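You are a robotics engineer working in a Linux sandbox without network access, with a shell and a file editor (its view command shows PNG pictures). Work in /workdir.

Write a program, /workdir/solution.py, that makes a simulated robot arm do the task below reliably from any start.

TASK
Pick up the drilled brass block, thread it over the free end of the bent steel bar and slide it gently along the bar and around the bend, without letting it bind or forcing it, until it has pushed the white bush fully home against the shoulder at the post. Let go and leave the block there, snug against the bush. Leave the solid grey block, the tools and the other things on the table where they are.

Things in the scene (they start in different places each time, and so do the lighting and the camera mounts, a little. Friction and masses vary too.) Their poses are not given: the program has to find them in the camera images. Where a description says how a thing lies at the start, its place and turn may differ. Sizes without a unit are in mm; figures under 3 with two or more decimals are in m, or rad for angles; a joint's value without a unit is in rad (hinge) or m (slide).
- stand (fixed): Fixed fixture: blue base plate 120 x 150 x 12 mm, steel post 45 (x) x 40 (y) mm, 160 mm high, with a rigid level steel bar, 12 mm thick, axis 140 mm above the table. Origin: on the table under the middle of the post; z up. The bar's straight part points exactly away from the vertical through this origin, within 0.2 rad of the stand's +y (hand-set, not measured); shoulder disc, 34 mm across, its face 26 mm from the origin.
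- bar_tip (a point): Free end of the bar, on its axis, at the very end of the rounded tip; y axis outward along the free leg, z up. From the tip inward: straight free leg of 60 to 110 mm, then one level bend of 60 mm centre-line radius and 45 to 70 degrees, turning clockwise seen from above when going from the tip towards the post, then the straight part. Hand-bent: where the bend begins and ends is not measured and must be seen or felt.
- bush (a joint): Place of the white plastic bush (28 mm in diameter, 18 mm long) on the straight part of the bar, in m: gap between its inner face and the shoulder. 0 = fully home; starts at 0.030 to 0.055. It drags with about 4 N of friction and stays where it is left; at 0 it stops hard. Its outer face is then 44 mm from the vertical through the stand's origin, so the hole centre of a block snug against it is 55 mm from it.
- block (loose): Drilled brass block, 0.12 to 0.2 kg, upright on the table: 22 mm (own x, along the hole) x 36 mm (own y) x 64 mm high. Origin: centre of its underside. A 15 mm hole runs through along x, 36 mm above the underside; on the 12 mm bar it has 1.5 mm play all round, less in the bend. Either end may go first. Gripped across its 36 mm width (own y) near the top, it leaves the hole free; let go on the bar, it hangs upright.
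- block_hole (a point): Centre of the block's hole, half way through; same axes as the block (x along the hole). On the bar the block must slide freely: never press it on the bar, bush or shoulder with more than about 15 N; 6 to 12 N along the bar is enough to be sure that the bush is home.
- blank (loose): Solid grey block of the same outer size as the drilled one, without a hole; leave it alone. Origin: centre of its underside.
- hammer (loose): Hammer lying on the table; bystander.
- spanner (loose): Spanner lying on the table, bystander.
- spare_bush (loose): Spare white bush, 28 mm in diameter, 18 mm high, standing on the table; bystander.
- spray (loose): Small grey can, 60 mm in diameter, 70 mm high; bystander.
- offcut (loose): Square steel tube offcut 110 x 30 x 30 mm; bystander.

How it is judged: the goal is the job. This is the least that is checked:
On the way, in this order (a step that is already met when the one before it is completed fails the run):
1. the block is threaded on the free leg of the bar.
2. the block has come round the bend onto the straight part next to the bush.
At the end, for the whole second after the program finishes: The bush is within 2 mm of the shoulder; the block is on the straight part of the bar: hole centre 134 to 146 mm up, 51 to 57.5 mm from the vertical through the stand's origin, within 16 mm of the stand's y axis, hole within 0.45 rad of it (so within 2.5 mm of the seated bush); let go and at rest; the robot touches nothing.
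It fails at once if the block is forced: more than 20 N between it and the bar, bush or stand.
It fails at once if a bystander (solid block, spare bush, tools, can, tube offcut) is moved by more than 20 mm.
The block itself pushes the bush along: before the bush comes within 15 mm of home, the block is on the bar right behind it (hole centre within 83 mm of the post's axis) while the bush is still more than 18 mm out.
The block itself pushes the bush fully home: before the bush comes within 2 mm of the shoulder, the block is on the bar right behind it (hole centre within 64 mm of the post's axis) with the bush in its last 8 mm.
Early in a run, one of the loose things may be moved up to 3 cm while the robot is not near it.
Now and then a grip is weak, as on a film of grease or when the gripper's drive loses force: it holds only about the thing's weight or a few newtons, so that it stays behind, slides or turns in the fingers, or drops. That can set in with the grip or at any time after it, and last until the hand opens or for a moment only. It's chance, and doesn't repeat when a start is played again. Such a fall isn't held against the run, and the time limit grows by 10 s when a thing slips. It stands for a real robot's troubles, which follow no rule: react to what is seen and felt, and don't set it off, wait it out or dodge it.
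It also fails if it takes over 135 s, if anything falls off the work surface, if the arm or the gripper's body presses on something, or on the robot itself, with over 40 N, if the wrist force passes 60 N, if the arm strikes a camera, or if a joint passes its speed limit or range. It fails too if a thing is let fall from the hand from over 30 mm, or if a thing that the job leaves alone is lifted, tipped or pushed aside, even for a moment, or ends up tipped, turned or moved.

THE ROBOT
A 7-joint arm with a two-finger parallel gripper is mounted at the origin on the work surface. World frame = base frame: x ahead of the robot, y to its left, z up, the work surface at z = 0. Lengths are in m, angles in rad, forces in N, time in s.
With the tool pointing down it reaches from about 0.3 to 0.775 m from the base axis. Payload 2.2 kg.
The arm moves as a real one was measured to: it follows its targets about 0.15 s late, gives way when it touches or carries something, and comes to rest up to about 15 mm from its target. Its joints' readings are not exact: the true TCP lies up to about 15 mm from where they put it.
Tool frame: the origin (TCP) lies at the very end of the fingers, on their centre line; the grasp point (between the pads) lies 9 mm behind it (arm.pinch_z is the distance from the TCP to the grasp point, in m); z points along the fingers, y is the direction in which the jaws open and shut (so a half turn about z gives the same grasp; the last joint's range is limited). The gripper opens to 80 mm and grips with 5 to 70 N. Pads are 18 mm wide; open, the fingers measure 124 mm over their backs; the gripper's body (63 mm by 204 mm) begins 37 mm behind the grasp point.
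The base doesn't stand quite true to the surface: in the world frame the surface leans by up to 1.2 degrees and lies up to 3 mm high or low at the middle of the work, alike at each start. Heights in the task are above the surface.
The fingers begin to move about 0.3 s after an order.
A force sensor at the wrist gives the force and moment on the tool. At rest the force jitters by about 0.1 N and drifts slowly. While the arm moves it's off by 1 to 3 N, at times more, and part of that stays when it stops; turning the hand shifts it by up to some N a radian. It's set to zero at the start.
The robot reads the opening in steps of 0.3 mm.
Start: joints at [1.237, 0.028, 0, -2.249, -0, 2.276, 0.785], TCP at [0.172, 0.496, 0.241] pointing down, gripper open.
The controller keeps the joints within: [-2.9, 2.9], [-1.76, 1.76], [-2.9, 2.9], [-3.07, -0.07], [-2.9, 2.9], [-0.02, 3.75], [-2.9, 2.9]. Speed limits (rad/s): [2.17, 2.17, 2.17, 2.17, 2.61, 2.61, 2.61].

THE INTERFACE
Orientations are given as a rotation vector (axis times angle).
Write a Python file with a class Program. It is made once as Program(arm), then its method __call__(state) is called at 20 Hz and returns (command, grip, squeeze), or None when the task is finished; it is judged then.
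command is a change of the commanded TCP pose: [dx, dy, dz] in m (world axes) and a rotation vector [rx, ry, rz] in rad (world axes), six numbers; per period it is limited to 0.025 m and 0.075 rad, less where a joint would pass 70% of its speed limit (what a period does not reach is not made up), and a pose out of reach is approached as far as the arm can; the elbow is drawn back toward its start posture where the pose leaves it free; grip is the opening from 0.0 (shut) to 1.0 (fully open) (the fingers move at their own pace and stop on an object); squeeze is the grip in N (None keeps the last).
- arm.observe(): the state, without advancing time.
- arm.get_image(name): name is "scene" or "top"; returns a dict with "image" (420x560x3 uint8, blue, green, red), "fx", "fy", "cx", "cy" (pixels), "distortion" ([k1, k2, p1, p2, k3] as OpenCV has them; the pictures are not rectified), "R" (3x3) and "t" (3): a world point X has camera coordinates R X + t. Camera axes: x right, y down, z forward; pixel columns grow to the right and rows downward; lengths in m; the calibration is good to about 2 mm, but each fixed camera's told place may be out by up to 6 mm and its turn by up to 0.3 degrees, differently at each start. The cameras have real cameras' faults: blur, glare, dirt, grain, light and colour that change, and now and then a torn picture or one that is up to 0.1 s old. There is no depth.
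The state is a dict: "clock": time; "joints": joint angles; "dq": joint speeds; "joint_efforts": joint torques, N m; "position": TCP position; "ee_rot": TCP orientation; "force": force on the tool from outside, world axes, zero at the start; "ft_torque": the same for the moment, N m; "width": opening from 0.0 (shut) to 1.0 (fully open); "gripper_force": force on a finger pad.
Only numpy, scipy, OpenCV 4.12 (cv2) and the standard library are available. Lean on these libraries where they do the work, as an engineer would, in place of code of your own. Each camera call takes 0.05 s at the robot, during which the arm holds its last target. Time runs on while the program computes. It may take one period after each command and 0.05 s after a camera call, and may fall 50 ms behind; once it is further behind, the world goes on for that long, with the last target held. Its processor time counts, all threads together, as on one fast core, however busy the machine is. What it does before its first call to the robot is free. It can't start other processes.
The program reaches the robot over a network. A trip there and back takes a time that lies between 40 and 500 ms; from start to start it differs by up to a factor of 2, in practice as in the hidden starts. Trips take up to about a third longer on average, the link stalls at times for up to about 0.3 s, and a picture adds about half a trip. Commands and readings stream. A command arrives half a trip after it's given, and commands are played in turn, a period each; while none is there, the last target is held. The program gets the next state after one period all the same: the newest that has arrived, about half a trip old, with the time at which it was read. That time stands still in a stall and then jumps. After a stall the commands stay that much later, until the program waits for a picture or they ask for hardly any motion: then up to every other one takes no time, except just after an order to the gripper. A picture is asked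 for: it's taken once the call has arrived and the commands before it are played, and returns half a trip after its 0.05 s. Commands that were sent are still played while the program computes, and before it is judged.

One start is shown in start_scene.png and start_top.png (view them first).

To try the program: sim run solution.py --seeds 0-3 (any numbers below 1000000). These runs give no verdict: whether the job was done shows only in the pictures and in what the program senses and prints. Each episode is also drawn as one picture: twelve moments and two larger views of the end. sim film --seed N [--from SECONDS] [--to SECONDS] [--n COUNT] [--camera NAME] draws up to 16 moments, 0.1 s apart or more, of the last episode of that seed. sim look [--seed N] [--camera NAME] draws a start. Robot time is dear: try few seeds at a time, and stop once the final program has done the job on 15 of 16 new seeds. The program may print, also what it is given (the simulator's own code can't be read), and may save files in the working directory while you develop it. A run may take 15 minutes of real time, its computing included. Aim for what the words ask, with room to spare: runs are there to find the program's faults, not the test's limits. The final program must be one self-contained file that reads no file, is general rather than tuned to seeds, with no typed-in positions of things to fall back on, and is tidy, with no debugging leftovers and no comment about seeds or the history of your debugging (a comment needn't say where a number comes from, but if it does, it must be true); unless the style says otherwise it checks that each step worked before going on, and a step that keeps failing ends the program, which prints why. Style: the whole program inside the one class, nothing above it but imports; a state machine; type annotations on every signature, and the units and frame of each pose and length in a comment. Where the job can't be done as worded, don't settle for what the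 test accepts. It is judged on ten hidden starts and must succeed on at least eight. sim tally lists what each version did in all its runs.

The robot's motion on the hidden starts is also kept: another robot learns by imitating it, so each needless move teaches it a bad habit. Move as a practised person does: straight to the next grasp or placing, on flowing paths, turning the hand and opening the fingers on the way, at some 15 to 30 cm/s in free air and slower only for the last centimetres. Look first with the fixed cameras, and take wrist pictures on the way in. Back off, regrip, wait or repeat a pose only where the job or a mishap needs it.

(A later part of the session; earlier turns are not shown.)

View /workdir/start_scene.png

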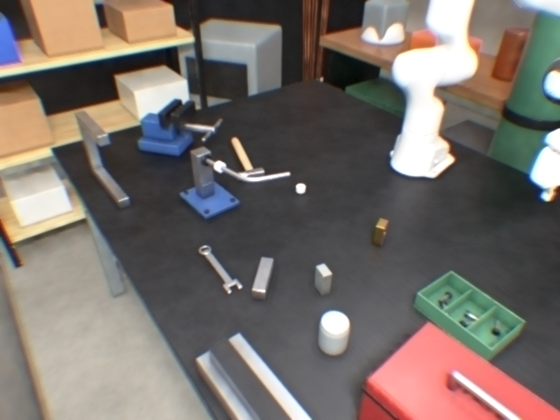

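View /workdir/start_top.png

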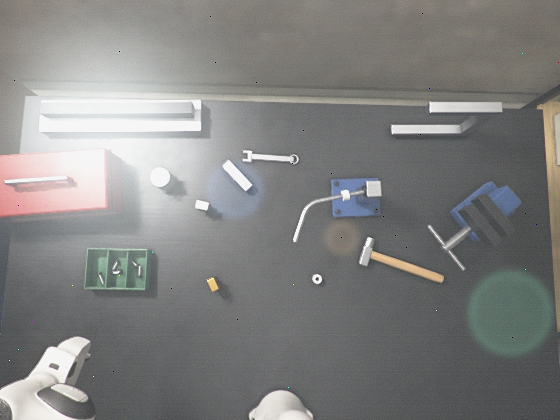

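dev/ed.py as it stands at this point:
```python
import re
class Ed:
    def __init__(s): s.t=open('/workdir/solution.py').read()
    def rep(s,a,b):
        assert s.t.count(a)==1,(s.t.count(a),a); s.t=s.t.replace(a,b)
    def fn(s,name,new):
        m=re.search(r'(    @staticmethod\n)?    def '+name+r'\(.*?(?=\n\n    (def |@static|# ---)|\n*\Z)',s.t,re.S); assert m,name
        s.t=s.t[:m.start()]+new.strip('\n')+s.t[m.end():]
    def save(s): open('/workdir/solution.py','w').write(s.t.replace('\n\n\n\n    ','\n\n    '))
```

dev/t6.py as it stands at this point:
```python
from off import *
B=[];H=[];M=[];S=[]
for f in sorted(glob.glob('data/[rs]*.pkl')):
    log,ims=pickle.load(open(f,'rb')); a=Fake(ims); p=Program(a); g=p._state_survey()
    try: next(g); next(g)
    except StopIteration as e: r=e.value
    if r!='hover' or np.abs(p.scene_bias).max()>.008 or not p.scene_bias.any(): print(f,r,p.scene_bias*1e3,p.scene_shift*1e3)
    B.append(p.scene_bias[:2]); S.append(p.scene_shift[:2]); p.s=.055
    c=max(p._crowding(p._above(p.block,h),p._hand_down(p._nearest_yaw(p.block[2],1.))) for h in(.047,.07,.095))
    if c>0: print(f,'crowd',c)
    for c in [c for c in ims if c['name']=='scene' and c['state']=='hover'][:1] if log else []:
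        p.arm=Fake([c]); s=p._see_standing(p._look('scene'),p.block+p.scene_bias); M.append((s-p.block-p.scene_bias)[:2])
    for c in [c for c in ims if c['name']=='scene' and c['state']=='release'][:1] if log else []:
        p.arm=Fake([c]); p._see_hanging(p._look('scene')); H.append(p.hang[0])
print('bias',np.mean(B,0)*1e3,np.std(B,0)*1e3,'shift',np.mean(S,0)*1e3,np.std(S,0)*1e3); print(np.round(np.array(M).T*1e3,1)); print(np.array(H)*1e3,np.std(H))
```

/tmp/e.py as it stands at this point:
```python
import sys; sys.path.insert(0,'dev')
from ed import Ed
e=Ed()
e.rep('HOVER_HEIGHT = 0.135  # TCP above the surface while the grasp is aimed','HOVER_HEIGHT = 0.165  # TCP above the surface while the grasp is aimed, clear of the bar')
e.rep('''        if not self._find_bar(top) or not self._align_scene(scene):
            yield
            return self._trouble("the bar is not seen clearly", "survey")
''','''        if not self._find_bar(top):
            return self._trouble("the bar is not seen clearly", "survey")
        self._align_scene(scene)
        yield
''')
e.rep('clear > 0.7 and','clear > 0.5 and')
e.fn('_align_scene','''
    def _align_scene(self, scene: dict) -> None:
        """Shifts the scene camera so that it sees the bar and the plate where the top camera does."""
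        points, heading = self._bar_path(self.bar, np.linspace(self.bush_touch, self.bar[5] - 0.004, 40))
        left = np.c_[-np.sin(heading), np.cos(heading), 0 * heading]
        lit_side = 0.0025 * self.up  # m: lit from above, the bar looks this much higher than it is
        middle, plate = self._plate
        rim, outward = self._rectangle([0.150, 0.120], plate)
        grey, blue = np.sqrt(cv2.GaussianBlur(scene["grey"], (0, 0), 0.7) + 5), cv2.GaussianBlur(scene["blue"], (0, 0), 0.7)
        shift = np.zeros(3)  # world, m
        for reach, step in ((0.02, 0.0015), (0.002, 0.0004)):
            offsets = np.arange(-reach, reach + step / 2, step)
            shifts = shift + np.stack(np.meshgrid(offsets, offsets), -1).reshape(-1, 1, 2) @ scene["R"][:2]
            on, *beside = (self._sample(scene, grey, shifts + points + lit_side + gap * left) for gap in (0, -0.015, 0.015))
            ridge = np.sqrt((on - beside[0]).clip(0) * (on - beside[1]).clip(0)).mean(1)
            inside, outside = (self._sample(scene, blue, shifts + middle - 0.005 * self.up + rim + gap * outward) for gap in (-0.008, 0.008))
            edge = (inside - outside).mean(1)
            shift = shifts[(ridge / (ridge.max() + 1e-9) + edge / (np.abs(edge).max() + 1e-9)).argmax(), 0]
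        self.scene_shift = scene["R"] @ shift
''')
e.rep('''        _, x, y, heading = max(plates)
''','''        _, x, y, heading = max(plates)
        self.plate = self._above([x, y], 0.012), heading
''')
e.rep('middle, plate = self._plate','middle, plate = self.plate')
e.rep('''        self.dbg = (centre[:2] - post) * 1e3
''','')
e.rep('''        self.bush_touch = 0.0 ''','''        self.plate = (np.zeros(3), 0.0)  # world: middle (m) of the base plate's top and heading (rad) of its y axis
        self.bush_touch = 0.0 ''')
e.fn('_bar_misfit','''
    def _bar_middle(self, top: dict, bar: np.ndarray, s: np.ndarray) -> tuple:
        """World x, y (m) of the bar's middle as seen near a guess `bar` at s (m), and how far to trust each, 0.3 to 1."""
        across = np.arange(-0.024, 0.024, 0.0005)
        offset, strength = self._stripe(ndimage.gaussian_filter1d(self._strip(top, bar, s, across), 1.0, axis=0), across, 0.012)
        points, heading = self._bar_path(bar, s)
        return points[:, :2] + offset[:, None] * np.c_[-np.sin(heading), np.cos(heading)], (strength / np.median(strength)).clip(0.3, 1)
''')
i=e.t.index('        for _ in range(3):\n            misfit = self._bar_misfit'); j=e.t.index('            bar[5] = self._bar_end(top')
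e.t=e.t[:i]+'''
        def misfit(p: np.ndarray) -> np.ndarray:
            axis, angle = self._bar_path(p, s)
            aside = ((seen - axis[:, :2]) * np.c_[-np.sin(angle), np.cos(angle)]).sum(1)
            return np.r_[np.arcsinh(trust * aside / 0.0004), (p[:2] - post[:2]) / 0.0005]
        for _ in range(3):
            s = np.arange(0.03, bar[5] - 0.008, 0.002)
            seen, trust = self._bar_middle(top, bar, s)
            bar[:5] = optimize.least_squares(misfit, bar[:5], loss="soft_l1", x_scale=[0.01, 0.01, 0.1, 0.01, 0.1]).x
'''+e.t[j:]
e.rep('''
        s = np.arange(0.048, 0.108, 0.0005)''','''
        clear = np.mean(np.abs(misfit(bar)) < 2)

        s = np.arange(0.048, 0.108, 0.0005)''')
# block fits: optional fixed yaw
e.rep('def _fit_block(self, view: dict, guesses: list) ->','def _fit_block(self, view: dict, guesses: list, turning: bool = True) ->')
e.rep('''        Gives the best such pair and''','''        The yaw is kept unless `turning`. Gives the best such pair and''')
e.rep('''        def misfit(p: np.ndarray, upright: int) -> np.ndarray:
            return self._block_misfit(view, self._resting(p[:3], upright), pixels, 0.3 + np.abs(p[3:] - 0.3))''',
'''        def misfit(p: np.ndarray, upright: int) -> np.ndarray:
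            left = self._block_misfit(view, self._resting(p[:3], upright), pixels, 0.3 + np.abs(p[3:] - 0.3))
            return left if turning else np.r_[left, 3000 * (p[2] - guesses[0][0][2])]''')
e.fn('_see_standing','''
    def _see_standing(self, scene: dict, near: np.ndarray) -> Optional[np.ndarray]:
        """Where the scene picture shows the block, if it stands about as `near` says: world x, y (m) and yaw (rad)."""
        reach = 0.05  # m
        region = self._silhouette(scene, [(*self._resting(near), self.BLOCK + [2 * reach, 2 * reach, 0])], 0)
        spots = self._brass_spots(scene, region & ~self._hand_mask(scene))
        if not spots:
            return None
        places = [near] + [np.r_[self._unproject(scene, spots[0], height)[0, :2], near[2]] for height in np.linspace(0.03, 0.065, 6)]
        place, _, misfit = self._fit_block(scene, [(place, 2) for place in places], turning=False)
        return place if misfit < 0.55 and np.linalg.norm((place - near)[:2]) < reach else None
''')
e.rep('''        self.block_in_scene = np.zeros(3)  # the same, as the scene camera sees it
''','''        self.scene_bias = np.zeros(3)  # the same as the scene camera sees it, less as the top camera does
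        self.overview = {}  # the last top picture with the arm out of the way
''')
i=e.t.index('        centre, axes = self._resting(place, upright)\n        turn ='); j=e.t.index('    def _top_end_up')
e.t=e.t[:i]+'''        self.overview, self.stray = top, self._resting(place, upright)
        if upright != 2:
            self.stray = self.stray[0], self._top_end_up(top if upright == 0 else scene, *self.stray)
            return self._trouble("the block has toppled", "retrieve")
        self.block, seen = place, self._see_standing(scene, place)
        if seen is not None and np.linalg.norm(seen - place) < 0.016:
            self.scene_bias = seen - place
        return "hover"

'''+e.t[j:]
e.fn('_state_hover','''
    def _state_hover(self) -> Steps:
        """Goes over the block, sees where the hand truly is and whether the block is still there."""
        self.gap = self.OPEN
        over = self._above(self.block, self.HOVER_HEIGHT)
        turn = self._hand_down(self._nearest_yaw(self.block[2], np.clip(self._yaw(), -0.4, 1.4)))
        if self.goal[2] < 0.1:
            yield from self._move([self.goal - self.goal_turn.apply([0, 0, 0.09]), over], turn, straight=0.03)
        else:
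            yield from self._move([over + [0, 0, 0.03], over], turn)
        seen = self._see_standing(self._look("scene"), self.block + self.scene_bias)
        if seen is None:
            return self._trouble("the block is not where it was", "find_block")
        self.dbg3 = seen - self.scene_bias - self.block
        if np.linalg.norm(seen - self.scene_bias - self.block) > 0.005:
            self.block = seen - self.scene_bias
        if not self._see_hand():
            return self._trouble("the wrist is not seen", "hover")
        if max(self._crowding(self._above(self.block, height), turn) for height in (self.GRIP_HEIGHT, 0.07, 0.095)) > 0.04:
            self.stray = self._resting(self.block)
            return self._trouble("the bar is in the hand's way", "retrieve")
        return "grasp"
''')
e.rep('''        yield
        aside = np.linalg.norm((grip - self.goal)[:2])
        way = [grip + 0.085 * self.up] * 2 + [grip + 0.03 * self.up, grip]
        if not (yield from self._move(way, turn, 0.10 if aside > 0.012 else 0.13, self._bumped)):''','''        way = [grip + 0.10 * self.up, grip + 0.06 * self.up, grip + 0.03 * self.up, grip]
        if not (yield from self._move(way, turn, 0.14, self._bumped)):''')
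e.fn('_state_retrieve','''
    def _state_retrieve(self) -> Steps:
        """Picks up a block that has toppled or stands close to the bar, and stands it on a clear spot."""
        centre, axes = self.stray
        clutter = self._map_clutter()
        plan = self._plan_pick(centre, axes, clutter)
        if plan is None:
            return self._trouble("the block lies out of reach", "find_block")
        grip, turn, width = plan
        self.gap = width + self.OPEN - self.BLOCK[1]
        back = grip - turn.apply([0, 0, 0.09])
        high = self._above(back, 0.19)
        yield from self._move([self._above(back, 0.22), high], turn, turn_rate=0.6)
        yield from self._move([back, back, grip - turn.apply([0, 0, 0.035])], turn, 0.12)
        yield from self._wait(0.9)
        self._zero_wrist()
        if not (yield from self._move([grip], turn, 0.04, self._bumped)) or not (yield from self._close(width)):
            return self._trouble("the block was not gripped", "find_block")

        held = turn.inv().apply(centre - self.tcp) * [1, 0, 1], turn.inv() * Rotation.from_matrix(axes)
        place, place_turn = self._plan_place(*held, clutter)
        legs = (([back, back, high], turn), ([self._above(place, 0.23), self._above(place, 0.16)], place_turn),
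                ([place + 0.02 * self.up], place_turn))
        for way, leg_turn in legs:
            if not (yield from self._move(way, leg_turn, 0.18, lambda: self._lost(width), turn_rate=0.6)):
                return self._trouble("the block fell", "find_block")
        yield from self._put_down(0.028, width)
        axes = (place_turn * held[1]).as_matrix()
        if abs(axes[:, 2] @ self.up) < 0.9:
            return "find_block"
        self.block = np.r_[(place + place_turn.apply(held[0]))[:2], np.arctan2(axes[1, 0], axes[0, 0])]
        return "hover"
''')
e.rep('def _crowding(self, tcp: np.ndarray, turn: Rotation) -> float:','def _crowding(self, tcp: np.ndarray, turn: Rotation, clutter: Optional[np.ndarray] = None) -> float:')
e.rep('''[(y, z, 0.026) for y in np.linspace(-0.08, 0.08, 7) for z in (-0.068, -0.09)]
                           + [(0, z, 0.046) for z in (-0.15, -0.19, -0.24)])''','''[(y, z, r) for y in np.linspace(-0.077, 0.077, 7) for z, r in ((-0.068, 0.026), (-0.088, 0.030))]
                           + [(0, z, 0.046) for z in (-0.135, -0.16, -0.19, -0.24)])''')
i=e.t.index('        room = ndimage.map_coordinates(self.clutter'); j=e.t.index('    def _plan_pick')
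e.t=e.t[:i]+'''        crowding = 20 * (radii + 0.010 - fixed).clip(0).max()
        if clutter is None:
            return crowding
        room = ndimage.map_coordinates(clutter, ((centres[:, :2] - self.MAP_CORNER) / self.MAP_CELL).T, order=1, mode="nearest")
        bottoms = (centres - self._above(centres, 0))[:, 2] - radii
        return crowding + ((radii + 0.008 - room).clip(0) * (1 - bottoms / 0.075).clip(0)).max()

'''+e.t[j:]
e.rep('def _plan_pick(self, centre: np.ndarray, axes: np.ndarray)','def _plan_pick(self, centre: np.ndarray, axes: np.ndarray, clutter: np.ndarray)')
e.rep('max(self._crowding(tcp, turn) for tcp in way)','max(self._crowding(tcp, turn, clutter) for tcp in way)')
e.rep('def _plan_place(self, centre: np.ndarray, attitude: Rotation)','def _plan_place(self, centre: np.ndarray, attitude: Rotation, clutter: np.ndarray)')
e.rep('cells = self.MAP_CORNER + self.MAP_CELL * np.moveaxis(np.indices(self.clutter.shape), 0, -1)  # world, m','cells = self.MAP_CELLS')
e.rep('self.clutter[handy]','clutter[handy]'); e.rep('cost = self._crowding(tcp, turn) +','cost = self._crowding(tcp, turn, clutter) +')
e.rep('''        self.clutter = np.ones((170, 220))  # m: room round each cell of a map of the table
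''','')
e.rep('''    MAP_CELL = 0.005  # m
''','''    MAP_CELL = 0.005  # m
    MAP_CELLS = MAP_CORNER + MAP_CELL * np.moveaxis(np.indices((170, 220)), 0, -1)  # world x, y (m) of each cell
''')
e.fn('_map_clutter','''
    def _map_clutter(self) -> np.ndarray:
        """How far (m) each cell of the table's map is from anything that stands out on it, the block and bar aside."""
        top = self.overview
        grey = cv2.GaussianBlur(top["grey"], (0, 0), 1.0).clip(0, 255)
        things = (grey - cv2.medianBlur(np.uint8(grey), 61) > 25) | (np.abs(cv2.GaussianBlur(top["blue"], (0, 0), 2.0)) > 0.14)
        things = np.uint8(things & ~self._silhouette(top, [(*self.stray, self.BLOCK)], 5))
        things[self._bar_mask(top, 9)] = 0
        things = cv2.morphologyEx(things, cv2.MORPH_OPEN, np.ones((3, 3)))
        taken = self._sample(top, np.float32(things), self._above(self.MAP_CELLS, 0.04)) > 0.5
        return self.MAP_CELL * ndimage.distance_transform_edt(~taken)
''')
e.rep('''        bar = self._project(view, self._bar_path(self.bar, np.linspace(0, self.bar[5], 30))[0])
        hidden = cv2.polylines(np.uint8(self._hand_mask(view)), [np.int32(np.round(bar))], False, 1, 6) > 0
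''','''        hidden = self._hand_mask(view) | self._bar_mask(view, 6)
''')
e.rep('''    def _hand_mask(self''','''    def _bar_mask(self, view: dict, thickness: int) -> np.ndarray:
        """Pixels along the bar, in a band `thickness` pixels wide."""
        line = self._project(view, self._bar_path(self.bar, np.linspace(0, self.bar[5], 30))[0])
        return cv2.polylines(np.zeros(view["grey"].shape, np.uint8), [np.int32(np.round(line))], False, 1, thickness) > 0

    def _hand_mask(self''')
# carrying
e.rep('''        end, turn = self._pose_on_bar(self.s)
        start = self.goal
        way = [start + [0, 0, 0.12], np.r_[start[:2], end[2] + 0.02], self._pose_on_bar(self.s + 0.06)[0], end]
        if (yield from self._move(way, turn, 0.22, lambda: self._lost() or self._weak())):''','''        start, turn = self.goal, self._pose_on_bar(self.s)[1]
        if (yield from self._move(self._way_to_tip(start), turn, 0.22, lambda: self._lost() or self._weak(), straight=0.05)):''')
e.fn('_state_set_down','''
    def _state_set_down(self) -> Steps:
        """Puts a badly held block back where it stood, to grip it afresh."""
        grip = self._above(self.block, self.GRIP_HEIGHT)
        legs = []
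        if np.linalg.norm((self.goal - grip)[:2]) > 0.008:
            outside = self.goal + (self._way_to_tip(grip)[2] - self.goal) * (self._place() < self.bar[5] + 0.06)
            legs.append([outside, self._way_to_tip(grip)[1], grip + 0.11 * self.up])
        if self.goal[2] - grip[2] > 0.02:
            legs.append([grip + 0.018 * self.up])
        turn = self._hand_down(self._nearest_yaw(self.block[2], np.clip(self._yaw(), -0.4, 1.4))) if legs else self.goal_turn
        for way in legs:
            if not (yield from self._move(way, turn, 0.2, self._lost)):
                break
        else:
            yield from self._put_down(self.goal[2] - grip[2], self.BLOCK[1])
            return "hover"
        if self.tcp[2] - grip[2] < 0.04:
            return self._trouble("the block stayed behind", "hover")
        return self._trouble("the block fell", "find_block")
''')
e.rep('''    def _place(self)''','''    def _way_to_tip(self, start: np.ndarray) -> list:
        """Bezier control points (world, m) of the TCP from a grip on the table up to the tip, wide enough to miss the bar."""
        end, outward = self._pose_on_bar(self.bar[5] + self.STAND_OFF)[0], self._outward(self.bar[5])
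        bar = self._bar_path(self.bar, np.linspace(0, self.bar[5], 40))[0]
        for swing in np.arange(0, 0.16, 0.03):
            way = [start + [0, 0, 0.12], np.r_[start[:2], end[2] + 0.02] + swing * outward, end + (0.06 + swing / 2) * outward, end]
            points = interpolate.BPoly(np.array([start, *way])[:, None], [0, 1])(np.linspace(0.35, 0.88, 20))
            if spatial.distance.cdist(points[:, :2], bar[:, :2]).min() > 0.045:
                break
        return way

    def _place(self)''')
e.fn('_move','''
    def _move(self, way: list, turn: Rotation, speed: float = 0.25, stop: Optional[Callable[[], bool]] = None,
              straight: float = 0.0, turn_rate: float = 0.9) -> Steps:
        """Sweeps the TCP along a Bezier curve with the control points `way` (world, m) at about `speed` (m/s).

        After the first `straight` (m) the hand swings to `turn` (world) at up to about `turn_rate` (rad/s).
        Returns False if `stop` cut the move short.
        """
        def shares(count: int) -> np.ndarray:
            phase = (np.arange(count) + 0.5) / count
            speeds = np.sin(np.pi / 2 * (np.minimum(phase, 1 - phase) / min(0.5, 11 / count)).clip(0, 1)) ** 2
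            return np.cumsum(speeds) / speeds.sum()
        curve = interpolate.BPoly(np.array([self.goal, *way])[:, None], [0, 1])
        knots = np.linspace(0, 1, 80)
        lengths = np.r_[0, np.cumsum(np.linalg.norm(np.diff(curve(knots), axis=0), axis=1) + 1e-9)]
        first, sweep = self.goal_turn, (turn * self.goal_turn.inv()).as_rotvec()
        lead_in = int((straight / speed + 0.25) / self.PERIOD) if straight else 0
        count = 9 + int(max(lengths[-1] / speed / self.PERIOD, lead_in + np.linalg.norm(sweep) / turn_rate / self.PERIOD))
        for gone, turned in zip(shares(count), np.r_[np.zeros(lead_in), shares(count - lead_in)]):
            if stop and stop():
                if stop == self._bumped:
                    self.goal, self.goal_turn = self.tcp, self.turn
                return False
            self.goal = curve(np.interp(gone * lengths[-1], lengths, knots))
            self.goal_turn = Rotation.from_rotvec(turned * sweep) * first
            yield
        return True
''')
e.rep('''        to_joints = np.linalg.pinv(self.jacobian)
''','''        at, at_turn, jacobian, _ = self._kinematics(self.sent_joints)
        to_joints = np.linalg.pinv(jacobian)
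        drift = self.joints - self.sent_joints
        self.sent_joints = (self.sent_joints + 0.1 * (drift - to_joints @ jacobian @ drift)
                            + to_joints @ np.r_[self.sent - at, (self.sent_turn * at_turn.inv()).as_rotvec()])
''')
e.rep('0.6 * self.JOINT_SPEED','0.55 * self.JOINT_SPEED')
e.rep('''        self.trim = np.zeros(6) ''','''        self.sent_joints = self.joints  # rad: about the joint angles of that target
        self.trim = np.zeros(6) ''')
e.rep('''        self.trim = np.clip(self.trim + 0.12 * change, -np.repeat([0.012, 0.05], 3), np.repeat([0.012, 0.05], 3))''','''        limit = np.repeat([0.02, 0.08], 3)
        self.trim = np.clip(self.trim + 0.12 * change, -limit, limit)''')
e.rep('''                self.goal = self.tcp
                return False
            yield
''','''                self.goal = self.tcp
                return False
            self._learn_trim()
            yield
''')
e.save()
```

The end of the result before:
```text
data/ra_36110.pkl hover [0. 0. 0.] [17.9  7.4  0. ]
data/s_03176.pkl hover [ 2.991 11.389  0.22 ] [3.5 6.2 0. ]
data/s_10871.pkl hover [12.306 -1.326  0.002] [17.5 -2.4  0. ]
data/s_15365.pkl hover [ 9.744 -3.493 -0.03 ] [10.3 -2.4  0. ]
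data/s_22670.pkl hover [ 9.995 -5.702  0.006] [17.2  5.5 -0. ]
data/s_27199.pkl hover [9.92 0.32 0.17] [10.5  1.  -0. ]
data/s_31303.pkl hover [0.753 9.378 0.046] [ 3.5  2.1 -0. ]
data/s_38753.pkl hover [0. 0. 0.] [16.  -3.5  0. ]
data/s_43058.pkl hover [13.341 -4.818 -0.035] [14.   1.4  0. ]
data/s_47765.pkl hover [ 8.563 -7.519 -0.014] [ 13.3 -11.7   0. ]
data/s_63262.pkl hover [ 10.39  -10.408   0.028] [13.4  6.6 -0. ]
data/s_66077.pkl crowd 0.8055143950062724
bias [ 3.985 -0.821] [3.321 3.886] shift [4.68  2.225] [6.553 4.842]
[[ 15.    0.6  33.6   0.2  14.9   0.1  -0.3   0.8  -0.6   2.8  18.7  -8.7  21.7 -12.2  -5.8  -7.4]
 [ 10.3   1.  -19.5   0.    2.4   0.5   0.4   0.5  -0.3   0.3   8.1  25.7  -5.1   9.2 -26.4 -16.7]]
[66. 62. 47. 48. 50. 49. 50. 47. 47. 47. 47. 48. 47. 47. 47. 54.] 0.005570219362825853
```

```bash
cd /workdir; cat > /tmp/e.py <<'E'
import sys; sys.path.insert(0,'dev')
from ed import Ed
e=Ed()
e.fn('_align_scene','''
    def _align_scene(self, scene: dict) -> None:
        """Shifts the scene camera so that it sees the bar and the bush where the top camera does."""
        zoom, reach, margin = 4, 9, 10  # the last two in pixels
        lit_side = 0.002 * self.up  # m: lit from above, they look this much higher than they are
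        bush = self.bush_touch - self.BLOCK[0] / 2 - 0.009
        axis = self._bar_path(self.bar, np.r_[bush - 0.003, bush + 0.003, np.linspace(bush, self.bar[5] - 0.006, 30)])[0]
        pixels = self._project(scene, axis + lit_side)
        metres = np.linalg.norm(axis.mean(0) - self._eye(scene)) / scene["fx"]  # m per pixel
        corner = pixels.min(0) - margin
        size = np.int32(zoom * (pixels.max(0) + margin - corner))
        drawn = np.zeros(size[::-1], np.float32)
        for part, thickness in ((pixels[:2], 0.028), (pixels[2:], 0.012)):
            cv2.polylines(drawn, [np.int32(np.round(zoom * (part - corner)))], False, 1, round(zoom * thickness / metres))
        drawn = cv2.GaussianBlur(drawn, (0, 0), 0.7 * zoom) - cv2.GaussianBlur(drawn, (0, 0), 1.8 * zoom)
        seen = cv2.warpAffine(np.sqrt(scene["grey"] + 5), zoom * np.c_[np.eye(2), reach - corner], size + 2 * zoom * reach)
        best = cv2.minMaxLoc(cv2.matchTemplate(seen, drawn, cv2.TM_CCOEFF))[3]
        self.scene_shift = np.r_[(np.array(best) / zoom - reach) * metres, 0]
''')
e.rep('''        self.plate = self._above([x, y], 0.012), heading
''','')
e.rep('''        self.plate = (np.zeros(3), 0.0)  # world: middle (m) of the base plate's top and heading (rad) of its y axis
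''','')
e.save()
E
python3 /tmp/e.py; OMP_NUM_THREADS=1 python3 dev/t6.py
```

```text
data/rb_00115.pkl hover [5.783 9.322 0.072] [-3.504 -1.402  0.   ]
data/s_03176.pkl hover [ 5.277 10.661  0.22 ] [5.75 5.75 0.  ]
data/s_31303.pkl hover [ 5.55  10.921  0.044] [ 6.206 -0.69   0.   ]
data/s_39814.pkl hover [3.9   8.819 0.224] [-5.939  7.919  0.   ]
data/s_42529.pkl hover [ 3.317  9.914 -0.038] [-5.058 -1.445  0.   ]
data/s_66077.pkl crowd 0.8055143950062724
bias [2.105 3.485] [2.264 3.119] shift [-0.262  0.524] [5.046 4.764]
[[ 15.4   0.6  20.8   0.2  14.9   0.1  -0.3   1.1  -0.6   2.8  18.7  -8.6  21.8 -12.3  -5.7  -7.4]
 [ 10.6   1.   -8.4  -0.    2.4   0.6   0.4   0.4  -0.3   0.2   8.1  25.6  -5.    9.1 -26.3 -16.7]]
[55. 56. 49. 57. 58. 53. 55. 51. 51. 55. 55. 54. 50. 50. 53. 57.] 0.002709214600211658
```

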